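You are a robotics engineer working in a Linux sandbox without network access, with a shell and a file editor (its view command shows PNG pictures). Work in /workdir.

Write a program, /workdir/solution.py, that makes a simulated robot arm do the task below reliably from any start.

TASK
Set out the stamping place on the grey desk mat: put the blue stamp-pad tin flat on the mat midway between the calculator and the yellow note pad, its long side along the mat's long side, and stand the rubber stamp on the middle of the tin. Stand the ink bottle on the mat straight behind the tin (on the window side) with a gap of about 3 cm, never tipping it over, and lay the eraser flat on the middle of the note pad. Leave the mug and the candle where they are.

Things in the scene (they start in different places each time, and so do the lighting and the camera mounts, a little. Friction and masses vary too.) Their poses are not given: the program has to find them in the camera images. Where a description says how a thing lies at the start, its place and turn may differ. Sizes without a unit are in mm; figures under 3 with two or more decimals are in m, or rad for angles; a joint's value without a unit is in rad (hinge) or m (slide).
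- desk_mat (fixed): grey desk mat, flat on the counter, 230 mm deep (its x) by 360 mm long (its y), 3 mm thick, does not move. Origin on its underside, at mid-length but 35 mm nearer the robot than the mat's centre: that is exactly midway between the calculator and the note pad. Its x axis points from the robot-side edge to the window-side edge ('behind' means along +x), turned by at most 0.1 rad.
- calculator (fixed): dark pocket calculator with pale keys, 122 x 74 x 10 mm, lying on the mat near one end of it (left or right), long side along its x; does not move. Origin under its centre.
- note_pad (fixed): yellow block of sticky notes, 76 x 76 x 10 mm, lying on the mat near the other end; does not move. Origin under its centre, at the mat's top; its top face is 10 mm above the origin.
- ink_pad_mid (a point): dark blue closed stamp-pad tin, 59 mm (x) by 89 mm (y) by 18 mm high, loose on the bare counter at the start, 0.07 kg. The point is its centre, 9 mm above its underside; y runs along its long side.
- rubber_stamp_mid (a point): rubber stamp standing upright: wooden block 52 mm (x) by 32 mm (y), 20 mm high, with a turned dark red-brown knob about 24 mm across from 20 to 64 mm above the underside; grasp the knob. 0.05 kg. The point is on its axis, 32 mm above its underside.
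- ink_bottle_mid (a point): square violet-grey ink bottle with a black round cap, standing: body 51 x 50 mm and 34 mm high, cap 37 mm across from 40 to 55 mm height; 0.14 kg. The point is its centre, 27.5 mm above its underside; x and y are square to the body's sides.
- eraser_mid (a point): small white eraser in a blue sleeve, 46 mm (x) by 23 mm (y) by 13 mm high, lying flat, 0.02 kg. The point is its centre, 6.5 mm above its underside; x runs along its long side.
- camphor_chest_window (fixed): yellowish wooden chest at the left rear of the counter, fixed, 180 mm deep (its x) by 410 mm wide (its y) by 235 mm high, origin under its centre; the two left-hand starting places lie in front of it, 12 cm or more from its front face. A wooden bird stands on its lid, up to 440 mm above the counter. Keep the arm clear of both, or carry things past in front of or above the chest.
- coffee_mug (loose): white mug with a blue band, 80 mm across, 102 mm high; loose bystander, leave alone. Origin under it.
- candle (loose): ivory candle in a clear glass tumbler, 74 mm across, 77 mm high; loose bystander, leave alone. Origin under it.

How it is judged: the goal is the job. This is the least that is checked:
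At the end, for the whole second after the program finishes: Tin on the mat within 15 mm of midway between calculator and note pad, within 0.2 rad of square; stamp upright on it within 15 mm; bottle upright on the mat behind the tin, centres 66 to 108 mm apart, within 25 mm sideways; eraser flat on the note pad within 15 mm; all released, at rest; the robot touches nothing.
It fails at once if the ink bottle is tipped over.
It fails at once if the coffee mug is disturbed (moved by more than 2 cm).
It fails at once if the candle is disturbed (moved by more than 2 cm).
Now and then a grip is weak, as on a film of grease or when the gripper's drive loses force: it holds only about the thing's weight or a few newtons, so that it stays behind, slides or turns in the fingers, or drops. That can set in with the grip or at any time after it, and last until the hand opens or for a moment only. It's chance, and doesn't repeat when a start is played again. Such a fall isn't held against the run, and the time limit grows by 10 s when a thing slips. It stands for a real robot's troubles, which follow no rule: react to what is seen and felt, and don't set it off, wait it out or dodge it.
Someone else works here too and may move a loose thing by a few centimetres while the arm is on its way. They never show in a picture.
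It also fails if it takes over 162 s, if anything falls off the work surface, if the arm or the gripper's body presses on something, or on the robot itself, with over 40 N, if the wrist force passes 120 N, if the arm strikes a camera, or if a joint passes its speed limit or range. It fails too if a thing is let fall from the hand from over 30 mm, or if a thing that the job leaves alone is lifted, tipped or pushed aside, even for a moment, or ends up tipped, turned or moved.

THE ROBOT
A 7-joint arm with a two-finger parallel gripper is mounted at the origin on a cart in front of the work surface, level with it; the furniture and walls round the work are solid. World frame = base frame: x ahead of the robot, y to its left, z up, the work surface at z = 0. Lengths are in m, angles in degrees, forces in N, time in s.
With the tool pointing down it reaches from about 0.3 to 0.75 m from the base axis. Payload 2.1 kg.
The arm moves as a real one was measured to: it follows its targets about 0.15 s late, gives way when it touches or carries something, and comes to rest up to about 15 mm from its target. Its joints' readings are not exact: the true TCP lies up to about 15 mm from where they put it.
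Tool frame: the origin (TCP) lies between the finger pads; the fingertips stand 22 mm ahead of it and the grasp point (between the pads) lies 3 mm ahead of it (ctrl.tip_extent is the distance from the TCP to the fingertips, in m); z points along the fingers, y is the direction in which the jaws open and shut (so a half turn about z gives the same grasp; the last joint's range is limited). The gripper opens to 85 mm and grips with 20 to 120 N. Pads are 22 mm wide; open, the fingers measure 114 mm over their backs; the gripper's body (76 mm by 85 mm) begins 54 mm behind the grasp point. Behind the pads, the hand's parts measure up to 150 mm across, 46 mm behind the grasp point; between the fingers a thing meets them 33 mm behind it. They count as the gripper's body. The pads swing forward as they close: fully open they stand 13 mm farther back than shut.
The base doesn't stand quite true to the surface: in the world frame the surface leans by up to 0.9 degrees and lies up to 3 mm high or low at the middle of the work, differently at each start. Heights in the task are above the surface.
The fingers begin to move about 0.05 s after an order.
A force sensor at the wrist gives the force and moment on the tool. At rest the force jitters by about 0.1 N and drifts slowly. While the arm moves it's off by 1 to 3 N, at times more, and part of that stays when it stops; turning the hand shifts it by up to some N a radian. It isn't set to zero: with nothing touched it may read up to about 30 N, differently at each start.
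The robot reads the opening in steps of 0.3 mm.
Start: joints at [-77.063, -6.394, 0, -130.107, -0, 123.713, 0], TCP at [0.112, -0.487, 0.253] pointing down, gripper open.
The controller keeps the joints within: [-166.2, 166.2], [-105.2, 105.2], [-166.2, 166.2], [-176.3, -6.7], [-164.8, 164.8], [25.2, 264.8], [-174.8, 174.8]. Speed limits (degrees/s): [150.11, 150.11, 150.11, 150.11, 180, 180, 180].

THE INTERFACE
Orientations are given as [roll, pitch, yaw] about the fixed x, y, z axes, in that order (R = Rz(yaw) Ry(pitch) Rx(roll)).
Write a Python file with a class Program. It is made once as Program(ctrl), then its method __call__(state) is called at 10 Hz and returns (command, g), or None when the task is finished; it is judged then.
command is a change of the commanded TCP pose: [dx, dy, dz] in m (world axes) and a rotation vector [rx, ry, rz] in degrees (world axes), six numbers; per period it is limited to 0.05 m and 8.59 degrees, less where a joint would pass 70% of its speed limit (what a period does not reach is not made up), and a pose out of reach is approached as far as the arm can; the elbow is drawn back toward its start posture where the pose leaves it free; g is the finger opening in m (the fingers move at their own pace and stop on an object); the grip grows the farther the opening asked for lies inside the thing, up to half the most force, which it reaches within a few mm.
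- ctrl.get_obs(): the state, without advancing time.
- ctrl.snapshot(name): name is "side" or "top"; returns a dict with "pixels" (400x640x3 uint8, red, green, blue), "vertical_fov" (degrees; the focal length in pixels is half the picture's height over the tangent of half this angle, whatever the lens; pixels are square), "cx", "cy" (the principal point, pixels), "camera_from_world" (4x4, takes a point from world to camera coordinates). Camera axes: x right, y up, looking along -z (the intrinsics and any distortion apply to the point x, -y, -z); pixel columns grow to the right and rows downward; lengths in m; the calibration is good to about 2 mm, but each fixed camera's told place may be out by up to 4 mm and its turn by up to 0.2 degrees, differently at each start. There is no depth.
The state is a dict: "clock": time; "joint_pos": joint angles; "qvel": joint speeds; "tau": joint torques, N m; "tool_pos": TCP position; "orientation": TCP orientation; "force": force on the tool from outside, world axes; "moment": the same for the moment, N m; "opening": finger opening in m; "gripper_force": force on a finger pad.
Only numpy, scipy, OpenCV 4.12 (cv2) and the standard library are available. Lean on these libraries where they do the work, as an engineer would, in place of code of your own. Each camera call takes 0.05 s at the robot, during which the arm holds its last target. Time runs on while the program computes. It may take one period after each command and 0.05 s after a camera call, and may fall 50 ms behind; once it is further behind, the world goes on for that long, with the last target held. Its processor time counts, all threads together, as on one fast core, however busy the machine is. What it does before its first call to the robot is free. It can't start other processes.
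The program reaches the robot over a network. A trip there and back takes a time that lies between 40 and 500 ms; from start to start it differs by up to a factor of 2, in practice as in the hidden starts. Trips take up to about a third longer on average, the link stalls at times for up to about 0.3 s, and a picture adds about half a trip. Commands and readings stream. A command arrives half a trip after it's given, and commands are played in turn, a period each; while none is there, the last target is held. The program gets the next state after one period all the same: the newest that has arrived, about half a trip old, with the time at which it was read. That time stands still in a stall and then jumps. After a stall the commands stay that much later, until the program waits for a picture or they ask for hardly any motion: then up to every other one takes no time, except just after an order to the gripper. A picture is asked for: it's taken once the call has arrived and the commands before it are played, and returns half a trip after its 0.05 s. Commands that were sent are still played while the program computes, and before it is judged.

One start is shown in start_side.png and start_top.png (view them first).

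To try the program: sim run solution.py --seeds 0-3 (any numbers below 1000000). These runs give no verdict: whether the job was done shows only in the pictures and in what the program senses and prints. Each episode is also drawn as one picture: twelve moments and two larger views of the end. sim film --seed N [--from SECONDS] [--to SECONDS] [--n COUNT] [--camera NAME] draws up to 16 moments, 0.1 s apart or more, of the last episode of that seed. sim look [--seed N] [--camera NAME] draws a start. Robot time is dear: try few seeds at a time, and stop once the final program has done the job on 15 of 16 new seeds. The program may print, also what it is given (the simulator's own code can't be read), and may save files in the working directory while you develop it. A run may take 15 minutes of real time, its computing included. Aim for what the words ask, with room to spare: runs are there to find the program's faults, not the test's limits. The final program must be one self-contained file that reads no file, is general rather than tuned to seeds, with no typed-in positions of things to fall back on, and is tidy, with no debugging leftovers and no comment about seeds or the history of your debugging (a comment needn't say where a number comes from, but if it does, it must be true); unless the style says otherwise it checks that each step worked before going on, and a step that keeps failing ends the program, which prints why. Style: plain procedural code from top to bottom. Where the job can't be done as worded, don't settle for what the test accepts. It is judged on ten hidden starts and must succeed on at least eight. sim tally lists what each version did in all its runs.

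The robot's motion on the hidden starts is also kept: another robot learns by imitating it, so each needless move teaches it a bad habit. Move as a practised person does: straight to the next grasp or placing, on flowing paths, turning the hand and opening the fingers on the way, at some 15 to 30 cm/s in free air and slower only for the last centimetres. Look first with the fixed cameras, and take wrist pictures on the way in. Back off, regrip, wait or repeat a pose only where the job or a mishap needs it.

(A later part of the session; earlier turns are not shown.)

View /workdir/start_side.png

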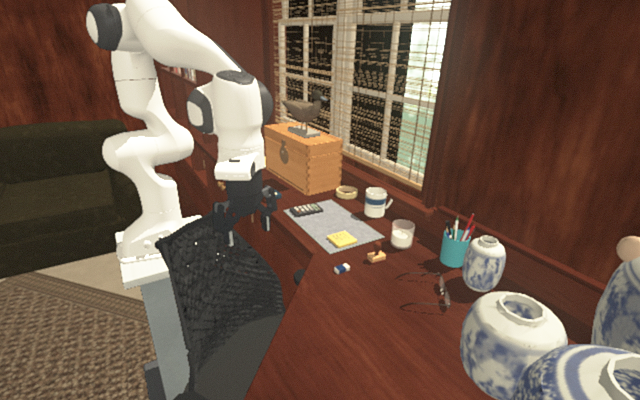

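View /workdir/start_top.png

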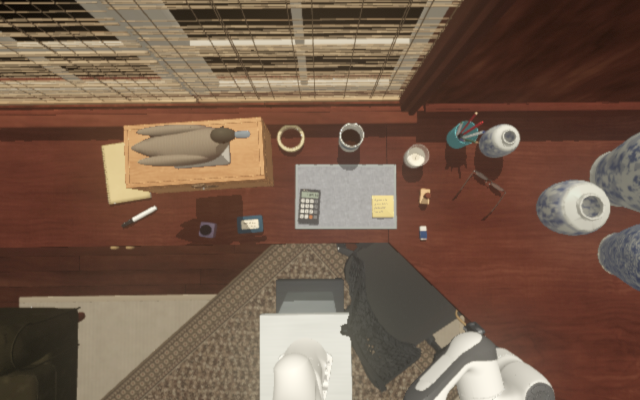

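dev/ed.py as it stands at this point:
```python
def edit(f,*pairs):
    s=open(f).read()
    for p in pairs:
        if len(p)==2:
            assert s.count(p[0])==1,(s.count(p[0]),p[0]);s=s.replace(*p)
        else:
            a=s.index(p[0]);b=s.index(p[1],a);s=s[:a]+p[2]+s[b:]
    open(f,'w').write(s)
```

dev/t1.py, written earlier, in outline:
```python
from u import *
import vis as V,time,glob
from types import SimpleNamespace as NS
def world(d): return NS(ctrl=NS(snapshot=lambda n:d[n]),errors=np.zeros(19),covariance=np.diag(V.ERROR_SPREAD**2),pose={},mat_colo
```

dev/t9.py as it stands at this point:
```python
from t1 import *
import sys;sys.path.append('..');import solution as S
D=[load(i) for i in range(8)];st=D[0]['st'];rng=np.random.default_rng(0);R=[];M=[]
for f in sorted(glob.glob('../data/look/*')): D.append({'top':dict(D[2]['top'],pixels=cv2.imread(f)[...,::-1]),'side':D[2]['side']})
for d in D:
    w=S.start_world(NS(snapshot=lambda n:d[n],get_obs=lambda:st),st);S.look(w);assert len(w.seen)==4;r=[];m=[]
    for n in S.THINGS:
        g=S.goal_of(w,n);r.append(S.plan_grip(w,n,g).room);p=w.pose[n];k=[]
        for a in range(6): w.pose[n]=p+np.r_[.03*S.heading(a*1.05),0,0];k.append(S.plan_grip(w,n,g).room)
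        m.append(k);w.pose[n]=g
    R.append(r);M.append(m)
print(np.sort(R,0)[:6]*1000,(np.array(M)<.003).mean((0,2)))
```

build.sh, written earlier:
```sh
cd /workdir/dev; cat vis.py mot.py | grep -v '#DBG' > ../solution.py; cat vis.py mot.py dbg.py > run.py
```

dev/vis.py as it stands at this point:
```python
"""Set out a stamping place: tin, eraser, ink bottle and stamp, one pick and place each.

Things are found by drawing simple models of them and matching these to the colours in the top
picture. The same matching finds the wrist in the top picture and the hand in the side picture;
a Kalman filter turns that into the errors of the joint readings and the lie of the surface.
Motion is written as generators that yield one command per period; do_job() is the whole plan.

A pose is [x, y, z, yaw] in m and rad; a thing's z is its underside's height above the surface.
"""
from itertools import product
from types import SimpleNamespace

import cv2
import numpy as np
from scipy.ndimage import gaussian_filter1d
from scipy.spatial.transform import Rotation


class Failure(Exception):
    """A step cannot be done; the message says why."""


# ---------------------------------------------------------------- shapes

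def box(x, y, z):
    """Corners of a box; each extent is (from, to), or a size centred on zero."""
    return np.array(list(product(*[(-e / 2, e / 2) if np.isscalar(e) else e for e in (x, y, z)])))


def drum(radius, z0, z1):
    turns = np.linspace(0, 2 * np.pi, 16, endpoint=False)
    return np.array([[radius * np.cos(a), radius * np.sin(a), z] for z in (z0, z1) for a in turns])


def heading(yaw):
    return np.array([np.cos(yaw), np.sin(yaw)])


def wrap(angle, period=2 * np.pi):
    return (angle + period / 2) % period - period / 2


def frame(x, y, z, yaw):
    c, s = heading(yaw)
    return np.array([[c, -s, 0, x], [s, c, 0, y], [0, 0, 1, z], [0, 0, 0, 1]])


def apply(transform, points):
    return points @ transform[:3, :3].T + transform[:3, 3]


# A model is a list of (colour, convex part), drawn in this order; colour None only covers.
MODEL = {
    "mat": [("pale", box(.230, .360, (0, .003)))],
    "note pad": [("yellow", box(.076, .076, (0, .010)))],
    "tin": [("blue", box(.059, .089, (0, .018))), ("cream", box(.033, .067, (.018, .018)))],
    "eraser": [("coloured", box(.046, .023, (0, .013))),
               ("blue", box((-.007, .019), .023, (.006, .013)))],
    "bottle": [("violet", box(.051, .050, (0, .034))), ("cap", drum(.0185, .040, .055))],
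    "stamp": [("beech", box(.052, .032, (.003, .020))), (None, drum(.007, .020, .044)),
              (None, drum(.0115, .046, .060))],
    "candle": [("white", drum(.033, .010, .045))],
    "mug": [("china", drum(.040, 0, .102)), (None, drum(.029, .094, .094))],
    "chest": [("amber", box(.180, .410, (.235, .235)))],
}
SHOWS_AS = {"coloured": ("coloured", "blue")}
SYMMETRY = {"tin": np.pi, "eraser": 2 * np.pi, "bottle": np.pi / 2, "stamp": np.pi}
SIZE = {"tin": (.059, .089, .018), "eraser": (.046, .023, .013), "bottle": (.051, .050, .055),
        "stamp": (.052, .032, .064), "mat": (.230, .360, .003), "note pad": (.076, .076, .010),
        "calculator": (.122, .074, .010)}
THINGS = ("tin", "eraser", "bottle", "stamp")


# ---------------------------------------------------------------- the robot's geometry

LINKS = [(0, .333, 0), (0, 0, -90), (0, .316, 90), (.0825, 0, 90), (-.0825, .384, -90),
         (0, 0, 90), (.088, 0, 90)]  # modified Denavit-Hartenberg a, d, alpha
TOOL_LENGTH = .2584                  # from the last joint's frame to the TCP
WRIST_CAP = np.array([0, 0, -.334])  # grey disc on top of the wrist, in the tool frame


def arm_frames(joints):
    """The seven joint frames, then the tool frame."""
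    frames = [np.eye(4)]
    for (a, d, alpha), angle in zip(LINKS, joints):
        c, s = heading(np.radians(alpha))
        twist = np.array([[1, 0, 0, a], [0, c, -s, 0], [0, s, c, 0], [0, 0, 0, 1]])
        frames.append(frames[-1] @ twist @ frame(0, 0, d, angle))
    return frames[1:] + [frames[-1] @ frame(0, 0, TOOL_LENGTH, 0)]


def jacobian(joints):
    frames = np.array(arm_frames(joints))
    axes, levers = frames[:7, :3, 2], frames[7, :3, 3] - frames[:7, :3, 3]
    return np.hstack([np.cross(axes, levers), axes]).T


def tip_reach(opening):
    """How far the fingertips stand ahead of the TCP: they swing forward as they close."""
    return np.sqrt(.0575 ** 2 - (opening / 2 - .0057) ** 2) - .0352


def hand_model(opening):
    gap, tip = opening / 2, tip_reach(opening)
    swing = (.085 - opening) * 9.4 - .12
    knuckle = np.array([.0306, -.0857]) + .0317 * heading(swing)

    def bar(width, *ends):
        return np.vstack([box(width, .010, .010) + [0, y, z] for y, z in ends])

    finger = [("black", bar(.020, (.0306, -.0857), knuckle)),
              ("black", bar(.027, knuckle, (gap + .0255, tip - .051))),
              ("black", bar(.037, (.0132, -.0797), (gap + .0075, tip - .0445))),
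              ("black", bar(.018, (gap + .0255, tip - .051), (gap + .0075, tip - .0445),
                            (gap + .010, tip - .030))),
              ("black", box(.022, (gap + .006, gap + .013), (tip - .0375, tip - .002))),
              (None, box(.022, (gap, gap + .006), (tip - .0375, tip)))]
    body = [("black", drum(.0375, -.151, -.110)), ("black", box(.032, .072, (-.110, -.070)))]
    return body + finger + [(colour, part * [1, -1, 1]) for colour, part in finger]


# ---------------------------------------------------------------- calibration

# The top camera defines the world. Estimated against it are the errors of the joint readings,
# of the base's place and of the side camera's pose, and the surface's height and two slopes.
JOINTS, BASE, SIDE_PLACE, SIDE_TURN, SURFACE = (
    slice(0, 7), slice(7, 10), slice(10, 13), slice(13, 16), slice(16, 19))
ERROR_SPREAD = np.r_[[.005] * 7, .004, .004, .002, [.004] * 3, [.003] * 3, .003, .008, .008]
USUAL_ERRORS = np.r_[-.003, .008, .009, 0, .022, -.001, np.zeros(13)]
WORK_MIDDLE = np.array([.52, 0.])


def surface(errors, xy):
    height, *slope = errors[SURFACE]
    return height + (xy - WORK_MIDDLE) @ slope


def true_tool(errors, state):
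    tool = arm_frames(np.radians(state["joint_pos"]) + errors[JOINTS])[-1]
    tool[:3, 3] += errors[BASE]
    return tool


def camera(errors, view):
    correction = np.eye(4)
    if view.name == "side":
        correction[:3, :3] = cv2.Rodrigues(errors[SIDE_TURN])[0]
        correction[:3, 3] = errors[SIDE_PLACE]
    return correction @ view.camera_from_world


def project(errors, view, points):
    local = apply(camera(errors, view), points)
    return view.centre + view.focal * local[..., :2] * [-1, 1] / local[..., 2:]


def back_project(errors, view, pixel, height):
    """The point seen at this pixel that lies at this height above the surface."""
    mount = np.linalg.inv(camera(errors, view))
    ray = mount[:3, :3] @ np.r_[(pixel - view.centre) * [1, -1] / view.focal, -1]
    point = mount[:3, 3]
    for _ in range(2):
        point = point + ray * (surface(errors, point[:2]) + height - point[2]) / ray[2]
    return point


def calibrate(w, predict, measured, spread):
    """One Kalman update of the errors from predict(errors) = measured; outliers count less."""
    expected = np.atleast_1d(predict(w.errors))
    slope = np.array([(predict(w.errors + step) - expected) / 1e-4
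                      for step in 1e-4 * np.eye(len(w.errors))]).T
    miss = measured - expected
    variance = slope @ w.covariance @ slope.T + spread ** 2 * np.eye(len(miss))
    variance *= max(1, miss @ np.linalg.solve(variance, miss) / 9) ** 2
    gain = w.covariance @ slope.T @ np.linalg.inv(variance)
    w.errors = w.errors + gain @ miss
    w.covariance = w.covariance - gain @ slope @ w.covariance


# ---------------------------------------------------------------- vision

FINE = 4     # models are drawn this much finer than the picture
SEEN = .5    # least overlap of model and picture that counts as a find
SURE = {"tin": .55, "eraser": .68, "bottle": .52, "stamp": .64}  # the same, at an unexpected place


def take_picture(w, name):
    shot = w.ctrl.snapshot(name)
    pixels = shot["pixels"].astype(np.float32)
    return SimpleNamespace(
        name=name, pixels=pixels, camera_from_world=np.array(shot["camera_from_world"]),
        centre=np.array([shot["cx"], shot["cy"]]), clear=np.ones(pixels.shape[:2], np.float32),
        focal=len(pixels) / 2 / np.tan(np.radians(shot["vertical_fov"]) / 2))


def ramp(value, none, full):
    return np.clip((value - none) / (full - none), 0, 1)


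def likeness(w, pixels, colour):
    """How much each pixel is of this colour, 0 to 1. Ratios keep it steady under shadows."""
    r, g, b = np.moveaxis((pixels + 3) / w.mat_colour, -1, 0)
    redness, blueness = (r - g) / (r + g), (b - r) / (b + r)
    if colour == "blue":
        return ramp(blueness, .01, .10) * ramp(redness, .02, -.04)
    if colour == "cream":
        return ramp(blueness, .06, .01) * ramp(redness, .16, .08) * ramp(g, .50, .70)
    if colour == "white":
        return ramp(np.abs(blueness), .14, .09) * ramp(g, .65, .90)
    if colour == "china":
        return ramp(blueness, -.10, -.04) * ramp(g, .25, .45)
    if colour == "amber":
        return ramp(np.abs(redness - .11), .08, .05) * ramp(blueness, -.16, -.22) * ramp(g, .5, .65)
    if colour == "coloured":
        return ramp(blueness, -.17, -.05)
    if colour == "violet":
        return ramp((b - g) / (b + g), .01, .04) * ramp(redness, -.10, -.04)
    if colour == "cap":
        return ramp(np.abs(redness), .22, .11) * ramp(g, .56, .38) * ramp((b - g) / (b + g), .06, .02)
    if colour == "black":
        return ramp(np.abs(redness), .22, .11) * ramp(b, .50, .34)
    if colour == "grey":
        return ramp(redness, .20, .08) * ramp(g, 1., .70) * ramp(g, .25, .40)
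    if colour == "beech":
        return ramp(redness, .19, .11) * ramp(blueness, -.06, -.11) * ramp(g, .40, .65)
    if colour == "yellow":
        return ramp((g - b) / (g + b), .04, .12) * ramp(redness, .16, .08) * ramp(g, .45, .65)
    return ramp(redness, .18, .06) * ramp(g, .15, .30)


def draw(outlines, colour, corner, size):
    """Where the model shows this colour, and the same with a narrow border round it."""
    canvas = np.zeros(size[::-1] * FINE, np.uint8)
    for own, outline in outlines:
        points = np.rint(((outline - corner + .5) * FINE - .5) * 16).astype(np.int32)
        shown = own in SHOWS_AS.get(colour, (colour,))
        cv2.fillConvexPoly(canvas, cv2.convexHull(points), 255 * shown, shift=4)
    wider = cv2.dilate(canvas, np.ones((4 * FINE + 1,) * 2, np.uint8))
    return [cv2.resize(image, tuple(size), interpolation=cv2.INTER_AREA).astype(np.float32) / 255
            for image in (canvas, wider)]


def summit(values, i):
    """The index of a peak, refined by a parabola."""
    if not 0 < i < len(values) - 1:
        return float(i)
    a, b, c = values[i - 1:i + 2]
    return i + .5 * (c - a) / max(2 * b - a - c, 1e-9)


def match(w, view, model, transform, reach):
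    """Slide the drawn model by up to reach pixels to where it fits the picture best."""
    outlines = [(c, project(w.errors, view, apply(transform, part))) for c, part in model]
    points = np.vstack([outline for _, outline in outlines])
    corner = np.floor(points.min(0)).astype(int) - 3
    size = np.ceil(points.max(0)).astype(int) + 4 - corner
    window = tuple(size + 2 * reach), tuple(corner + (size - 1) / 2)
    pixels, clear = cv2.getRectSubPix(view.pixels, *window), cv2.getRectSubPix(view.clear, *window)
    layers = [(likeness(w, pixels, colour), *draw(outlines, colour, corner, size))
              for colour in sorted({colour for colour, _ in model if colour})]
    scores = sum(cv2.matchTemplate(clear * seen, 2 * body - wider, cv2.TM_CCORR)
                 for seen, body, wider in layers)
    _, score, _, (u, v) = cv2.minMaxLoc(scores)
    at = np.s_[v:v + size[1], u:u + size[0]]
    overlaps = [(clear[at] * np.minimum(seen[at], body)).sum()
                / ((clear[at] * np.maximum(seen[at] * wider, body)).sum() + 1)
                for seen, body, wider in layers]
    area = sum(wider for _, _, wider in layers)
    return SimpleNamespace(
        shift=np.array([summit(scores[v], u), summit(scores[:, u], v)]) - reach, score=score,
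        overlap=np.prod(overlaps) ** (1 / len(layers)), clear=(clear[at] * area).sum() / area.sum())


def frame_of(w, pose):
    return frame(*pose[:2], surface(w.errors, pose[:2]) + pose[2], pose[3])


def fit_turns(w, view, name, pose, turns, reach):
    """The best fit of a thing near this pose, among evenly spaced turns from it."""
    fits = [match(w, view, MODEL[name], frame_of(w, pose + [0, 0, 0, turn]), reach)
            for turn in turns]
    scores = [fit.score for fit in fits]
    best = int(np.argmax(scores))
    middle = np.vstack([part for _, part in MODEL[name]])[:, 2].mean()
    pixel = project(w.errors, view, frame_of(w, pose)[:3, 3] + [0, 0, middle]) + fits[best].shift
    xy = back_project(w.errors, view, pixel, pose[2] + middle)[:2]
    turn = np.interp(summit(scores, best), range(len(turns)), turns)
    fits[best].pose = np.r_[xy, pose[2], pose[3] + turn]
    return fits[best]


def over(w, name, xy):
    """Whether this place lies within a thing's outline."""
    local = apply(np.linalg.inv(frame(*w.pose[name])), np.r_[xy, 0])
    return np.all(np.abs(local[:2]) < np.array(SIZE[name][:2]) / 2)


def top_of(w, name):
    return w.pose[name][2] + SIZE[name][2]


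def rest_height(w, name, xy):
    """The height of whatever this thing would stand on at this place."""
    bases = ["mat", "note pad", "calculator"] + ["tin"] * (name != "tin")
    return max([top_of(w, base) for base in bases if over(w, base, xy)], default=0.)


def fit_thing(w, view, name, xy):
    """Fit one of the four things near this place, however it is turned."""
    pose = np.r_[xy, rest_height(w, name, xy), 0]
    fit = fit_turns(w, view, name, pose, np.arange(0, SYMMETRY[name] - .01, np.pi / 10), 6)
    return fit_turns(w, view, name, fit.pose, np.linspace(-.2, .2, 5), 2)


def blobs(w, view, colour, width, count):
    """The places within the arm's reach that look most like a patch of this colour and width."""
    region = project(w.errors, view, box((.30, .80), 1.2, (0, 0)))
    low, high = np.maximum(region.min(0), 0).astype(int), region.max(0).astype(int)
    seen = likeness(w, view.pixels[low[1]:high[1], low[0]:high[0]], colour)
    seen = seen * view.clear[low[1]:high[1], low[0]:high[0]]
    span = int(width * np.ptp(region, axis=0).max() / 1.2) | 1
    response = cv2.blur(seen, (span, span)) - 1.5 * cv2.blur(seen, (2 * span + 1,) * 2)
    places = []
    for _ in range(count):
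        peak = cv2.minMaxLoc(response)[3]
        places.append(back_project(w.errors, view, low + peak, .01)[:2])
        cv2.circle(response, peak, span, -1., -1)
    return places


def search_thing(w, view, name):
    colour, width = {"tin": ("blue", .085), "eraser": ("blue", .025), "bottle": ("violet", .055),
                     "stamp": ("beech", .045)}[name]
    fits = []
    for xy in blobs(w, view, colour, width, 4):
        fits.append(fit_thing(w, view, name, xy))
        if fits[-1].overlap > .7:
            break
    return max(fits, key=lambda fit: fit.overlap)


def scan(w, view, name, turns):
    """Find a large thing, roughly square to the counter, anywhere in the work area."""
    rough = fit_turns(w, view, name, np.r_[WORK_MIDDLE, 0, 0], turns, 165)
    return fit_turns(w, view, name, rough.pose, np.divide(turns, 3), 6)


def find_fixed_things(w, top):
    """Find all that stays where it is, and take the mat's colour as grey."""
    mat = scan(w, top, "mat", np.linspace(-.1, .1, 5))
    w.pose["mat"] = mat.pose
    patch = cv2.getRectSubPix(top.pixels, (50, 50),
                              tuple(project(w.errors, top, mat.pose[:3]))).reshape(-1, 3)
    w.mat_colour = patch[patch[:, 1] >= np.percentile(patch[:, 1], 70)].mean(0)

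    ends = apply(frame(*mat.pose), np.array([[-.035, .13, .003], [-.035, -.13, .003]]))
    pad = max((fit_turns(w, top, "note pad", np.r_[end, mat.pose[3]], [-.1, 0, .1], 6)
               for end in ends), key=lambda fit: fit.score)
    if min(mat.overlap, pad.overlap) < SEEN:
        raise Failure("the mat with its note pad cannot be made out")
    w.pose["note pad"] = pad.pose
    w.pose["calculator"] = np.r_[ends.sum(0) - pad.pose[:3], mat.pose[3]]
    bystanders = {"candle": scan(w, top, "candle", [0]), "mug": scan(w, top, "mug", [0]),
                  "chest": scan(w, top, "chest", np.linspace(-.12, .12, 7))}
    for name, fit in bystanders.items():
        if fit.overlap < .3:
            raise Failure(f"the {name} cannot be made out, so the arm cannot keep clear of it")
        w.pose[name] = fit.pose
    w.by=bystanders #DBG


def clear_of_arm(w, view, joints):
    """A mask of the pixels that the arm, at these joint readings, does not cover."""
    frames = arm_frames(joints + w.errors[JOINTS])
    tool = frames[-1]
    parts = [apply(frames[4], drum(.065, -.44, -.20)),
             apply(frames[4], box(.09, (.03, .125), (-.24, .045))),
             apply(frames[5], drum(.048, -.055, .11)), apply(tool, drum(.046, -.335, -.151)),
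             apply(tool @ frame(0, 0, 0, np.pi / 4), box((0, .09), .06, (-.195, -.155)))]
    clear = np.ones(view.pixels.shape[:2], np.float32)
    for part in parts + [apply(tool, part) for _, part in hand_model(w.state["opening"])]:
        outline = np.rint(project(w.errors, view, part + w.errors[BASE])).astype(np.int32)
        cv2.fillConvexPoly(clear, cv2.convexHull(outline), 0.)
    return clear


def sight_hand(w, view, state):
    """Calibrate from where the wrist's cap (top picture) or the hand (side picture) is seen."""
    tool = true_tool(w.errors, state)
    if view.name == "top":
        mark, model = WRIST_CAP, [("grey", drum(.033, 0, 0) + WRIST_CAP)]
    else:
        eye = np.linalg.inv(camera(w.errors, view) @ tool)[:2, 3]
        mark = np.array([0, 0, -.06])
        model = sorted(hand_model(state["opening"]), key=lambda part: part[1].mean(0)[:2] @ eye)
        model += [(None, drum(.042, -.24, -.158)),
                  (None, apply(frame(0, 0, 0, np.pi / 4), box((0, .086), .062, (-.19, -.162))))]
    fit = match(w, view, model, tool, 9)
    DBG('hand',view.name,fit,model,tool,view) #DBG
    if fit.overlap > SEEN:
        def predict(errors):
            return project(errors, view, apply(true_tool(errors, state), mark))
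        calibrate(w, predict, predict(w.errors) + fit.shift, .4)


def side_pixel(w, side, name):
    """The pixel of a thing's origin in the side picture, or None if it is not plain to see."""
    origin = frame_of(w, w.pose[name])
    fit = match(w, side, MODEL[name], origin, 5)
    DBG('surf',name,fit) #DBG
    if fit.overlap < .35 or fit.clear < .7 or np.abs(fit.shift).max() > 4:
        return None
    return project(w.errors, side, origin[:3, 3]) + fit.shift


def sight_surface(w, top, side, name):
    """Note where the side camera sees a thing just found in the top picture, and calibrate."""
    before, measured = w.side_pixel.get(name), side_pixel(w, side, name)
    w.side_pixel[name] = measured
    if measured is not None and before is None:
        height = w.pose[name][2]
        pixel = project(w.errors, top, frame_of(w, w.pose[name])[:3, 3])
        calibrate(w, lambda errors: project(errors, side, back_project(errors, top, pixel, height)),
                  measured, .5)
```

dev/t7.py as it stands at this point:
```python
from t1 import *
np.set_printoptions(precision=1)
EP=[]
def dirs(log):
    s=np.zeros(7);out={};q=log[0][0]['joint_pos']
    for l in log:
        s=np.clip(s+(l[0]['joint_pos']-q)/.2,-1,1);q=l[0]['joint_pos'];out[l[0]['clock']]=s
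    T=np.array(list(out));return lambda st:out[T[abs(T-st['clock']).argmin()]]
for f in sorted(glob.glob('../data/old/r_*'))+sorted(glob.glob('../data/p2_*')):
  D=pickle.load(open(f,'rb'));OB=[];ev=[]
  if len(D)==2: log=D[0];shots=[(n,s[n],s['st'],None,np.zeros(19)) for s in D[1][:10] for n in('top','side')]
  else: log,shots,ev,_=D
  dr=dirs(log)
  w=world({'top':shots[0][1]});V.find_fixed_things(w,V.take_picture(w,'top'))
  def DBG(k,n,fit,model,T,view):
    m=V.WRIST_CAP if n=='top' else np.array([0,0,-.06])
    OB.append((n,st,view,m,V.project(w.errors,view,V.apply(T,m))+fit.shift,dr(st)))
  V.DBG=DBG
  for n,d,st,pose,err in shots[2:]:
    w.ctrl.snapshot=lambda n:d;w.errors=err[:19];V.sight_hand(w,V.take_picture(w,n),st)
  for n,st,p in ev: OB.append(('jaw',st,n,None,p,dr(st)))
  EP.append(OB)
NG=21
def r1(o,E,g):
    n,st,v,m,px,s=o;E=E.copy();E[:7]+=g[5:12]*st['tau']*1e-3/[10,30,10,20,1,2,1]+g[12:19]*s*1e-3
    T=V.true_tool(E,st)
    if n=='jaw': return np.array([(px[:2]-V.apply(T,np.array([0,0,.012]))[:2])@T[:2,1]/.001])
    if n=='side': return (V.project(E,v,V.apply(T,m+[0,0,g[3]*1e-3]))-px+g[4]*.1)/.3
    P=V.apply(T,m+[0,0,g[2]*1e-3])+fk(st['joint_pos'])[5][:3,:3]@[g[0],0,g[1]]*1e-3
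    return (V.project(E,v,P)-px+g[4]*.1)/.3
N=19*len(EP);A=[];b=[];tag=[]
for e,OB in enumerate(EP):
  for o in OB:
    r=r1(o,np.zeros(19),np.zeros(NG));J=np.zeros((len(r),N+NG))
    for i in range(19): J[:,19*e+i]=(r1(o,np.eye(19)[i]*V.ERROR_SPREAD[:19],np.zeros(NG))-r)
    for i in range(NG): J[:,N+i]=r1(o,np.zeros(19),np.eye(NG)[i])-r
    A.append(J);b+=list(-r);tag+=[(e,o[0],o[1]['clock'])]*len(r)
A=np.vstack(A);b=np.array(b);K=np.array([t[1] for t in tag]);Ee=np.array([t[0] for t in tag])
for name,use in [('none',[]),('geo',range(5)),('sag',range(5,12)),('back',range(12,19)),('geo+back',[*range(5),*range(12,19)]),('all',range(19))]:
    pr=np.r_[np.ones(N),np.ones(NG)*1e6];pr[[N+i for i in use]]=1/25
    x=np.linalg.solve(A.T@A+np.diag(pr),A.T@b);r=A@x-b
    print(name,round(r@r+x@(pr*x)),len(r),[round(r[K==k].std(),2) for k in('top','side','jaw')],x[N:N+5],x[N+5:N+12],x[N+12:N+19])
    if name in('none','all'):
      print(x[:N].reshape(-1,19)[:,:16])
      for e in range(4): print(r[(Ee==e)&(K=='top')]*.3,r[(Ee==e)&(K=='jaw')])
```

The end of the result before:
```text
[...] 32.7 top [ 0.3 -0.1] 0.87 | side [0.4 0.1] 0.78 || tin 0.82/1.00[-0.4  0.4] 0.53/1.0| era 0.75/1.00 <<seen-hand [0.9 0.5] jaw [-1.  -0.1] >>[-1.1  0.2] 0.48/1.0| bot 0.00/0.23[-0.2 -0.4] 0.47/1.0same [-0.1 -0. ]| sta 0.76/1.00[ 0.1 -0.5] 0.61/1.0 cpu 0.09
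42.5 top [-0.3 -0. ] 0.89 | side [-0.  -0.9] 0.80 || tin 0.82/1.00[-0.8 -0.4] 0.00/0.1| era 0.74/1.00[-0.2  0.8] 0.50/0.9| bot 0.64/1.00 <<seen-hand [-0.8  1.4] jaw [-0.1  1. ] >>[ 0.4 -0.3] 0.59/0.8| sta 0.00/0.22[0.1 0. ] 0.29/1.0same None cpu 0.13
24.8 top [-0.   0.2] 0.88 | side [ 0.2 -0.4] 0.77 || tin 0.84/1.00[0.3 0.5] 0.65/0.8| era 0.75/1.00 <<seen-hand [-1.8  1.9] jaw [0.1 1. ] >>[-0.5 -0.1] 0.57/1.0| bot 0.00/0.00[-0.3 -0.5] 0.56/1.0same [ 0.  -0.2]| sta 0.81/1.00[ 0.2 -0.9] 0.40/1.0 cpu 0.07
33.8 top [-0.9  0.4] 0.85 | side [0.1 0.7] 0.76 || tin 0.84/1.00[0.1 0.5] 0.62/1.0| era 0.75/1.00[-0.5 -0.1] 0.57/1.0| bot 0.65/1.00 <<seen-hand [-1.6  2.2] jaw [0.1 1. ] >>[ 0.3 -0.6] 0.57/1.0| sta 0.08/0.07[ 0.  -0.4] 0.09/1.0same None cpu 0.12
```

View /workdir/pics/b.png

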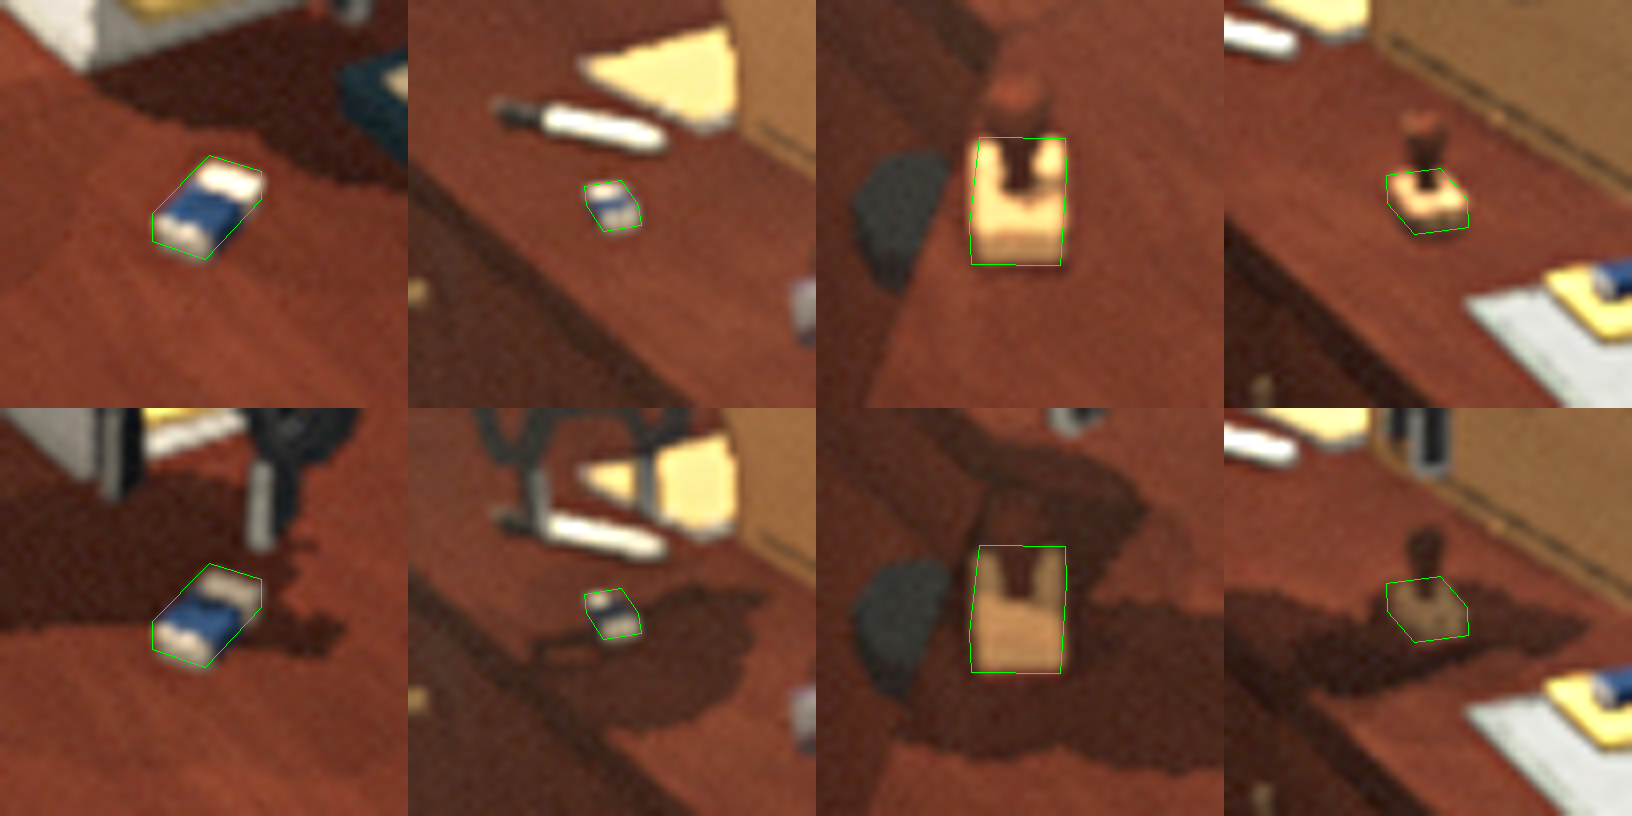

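```bash
cd /workdir/dev; cp ../data/r_*.pkl ../data/old; python3 - <<'E'
from ed import edit
edit('vis.py',('''    if colour == "grey":''','''    if colour == "not counter":
        return ramp(np.percentile(redness, 60) - redness, .07, .17)
    if colour == "grey":'''),
('''    origin = frame_of(w, w.pose[name])
    fit = match(w, side, MODEL[name], origin, 5)''','''    origin, model = frame_of(w, w.pose[name]), MODEL[name]
    if w.pose[name][2] == 0:  # against the red counter its outline shows even in deep shadow
        model = [(colour and "not counter", part) for colour, part in model]
    fit = match(w, side, model, origin, 5)'''))
E
sh build.sh; cat > t11.py <<'E'
from t1 import *
np.set_printoptions(precision=1)
for f in sorted(glob.glob('../data/old/r_*')):
  log,shots,ev,home=pickle.load(open(f,'rb'));w=world({'top':shots[0][1]});V.find_fixed_things(w,V.take_picture(w,'top'));w.errors=shots[-1][4]
  for k in V.THINGS:
    o=[];V.DBG=lambda a,b,f:f.clear>.7 and o.append('%s%.2f'%(f.shift,f.overlap));w.pose[k]=home[k]
    for n,d,st,pose,err in shots[1::2]:
      if k in pose and pose[k][2]>0: break
      w.ctrl.snapshot=lambda n:d;w.state=st;s=V.take_picture(w,n);s.clear=V.clear_of_arm(w,s,np.radians(st['joint_pos']));V.side_pixel(w,s,k)
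    print(f[-9:-4],k,*o)
E
python3 t11.py; cat >> t9.py <<'E'
for i,d in enumerate(D):
    w=S.start_world(NS(snapshot=lambda n:d[n],get_obs=lambda:st),st);S.look(w)
    for n in S.THINGS:
        g=S.goal_of(w,n);p=w.pose[n]
        for a in range(-1,6):
            w.pose[n]=p+np.r_[.025*S.heading(a*1.05)*(a>=0),0,0];G=S.plan_grip(w,n,g)
            if G.room<(.01 if a<0 else .003): print(i,n,a,min((round(1e3*S.clearance(w,G.start,G.opening,[o])),o) for o in S.SOLID if o!=n),end='; ')
        w.pose[n]=g
E
python3 t9.py
```

```text
27682 tin [ 5.  -0.9]0.68 [ 5.  -0.1]0.90
27682 eraser [1.1 0.8]0.68 [1.1 0.8]0.68 [1.1 0.8]0.68
27682 bottle [0.6 0.8]0.70 [0.6 0.9]0.69 [0.6 0.8]0.71
27682 stamp [-0.1  0. ]0.85 [-0.1  0.1]0.85 [-0.1 -0. ]0.67 [-0.1  0. ]0.85 [-0.1  0. ]0.85 [-0.1  0. ]0.84
35778 tin [-0.1 -0.4]0.92 [-0.1 -0.1]0.93 [-0.2 -0.4]0.93
35778 eraser [-0.   0.1]0.92 [-0.   0.1]0.92 [-0.   0.4]0.86
35778 bottle [ 0.8 -0.4]0.58 [-2.1 -5. ]0.49 [ 0.7 -0.4]0.59 [ 0.8 -0.3]0.54
35778 stamp [ 0.1 -0.6]0.57 [ 0.1 -0.6]0.62 [ 0.1 -0.6]0.61 [ 0.1 -0.5]0.63 [ 0.1 -0.6]0.68 [ 0.1 -0.6]0.64
35840 tin [-3.7 -1.7]0.88
35840 eraser [-0.1  0.3]0.86 [-0.1  0.3]0.86 [-0.2  0.5]0.82 [-0.1  0.3]0.86 [-0.1  0.3]0.86 [-0.2  0.5]0.82
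35840 bottle [-0.5  0.8]0.81 [-0.4  0.7]0.81 [-0.4  0.7]0.81 [-0.5  0.7]0.81 [-0.4  0.7]0.81 [-0.5  0.7]0.81 [-0.5  1.1]0.84
35840 stamp [ 0.4 -0.6]0.77 [ 0.4 -0.6]0.76 [ 0.4 -0.5]0.76 [ 0.4 -0.5]0.76 [ 0.5 -0.5]0.77 [ 0.4 -0.5]0.74
36417 tin [0.4 0.1]0.92 [0.1 0.2]0.93
36417 eraser [0.2 0.5]0.87 [0.2 0.5]0.87 [-0.   0.5]0.86 [0.2 0.5]0.87
36417 bottle [-0.1  0.8]0.77 [-0.1  0.8]0.76 [-0.2  0.7]0.77
36417 stamp [-0.3  0.3]0.66 [-0.4  0.3]0.65 [-0.4  0.3]0.61 [-0.1  0.4]0.77
37746 tin [0.6 0.2]0.90 [-0.1 -2.1]0.78 [-0.1 -2.4]0.79
37746 eraser [ 0.1 -0. ]0.86 [ 0.1 -0. ]0.85 [0.1 0.3]0.77 [ 0.  -0.1]0.84
37746 bottle [0.1 0.2]0.37 [0.2 0.2]0.74 [0.2 0.2]0.73 [0.1 0.2]0.73 [0.2 0.2]0.74 [0.2 0.3]0.62
37746 stamp [-0.  -0.3]0.71 [-0.  -0.3]0.72 [-0.  -0.5]0.65 [-0.1 -0.4]0.73 [-0.  -0.3]0.73 [-0.  -0.3]0.73 [-0.  -0.7]0.43 [-0.1 -0.4]0.71
40900 tin [-0. -0.]0.95 [-0.2  0.3]0.95
40900 eraser [-0.2 -0. ]0.80 [-0.3  0.1]0.78
40900 bottle [ 0.2 -0.3]0.74 [ 0.4 -0.4]0.64 [0.2 0.2]0.82
40900 stamp [-0.1 -0. ]0.83 [-0.1 -0. ]0.83 [-0.1 -0. ]0.83 [-0.1 -0. ]0.84 [-0.1  0. ]0.78 [-0.1 -0. ]0.84
58606 tin [-0.   0.3]0.88 [-0.3  0.7]0.87
58606 eraser [0.1 0.2]0.79 [0.2 0.7]0.69
58606 bottle [-0.2  0.3]0.79 [-0.7  0.1]0.81 [-0.5  0.5]0.82 [-0.4  0.4]0.85
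58606 stamp [ 0.2 -0.3]0.71 [ 0.1 -0.3]0.71 [ 0.1 -0.2]0.72 [ 0.1 -0.2]0.68 [ 0.1 -0.2]0.71
65906 tin [-0.2 -0.4]0.92 [-0.2 -0.1]0.94
65906 eraser [0.1 0.1]0.87 [0.1 0.1]0.87 [-0.   0.3]0.84
65906 bottle [-0.5  0.6]0.62 [-0.5  0.7]0.61 [-0.6  0.7]0.61
65906 stamp [0.6 0.2]0.73 [0.6 0.2]0.73 [0.6 0.2]0.73 [0.3 0.1]0.78
[[ 0.48 10.3   0.1   8.06]
 [ 8.44 14.85  3.36 19.32]
 [ 8.49 15.59 15.88 22.75]
 [11.54 16.5  16.57 25.34]
 [12.3  17.26 17.54 26.9 ]
 [13.16 18.73 18.33 26.9 ]] [0.09 0.02 0.03 0.01]
3 eraser 0 (-6, 'candle'); 4 eraser 0 (-3, 'candle'); 4 eraser 5 (0, 'candle'); 4 bottle 0 (-7, 'chest'); 4 bottle 1 (2, 'chest'); 5 tin 0 (-1, 'candle'); 9 tin 0 (-12, 'chest'); 9 tin 1 (-2, 'chest'); 9 tin 5 (-1, 'chest'); 9 bottle 0 (2, 'chest'); 19 tin 0 (-1, 'chest'); 22 tin -1 (8, 'chest'); 22 tin 0 (-14, 'chest'); 22 tin 1 (-5, 'chest'); 22 tin 5 (-3, 'chest'); 23 tin 0 (-3, 'candle'); 23 tin 5 (3, 'candle'); 24 eraser 0 (3, 'candle'); 25 tin 0 (2, 'candle'); 29 tin 0 (1, 'chest'); 35 tin 0 (3, 'candle'); 36 bottle -1 (0, 'chest'); 36 bottle 0 (-13, 'chest'); 36 bottle 1 (-10, 'chest'); 36 bottle 5 (-8, 'chest'); 37 tin 0 (1, 'candle'); 38 tin 0 (-6, 'chest'); 38 bottle 0 (-5, 'chest'); 41 tin 0 (-11, 'chest'); 41 tin 1 (-1, 'chest'); 41 tin 5 (2, 'chest'); 41 bottle 0 (-3, 'chest'); 42 eraser 0 (1, 'chest'); 42 stamp -1 (8, 'chest'); 42 stamp 0 (-11, 'chest'); 42 stamp 1 (0, 'chest'); 42 stamp 5 (2, 'chest'); 44 tin 0 (1, 'candle'); 46 tin 0 (-11, 'chest'); 46 tin 1 (0, 'chest'); 46 tin 5 (2, 'chest'); 49 tin -1 (0, 'chest'); 49 tin 0 (-19, 'chest'); 49 tin 1 (-8, 'chest'); 49 tin 5 (-7, 'chest'); 52 tin 0 (-1, 'chest'); 53 tin 0 (3, 'candle'); 55 tin -1 (8, 'chest'); 55 tin 0 (-10, 'chest'); 55 tin 1 (-3, 'chest'); 55 tin 5 (1, 'chest'); 58 bottle -1 (3, 'chest'); 58 bottle 0 (-13, 'chest'); 58 bottle 1 (-9, 'chest'); 58 bottle 5 (-7, 'chest'); 62 eraser 0 (-4, 'chest'); 63 tin 0 (-5, 'chest'); 65 eraser 0 (1, 'chest');
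```

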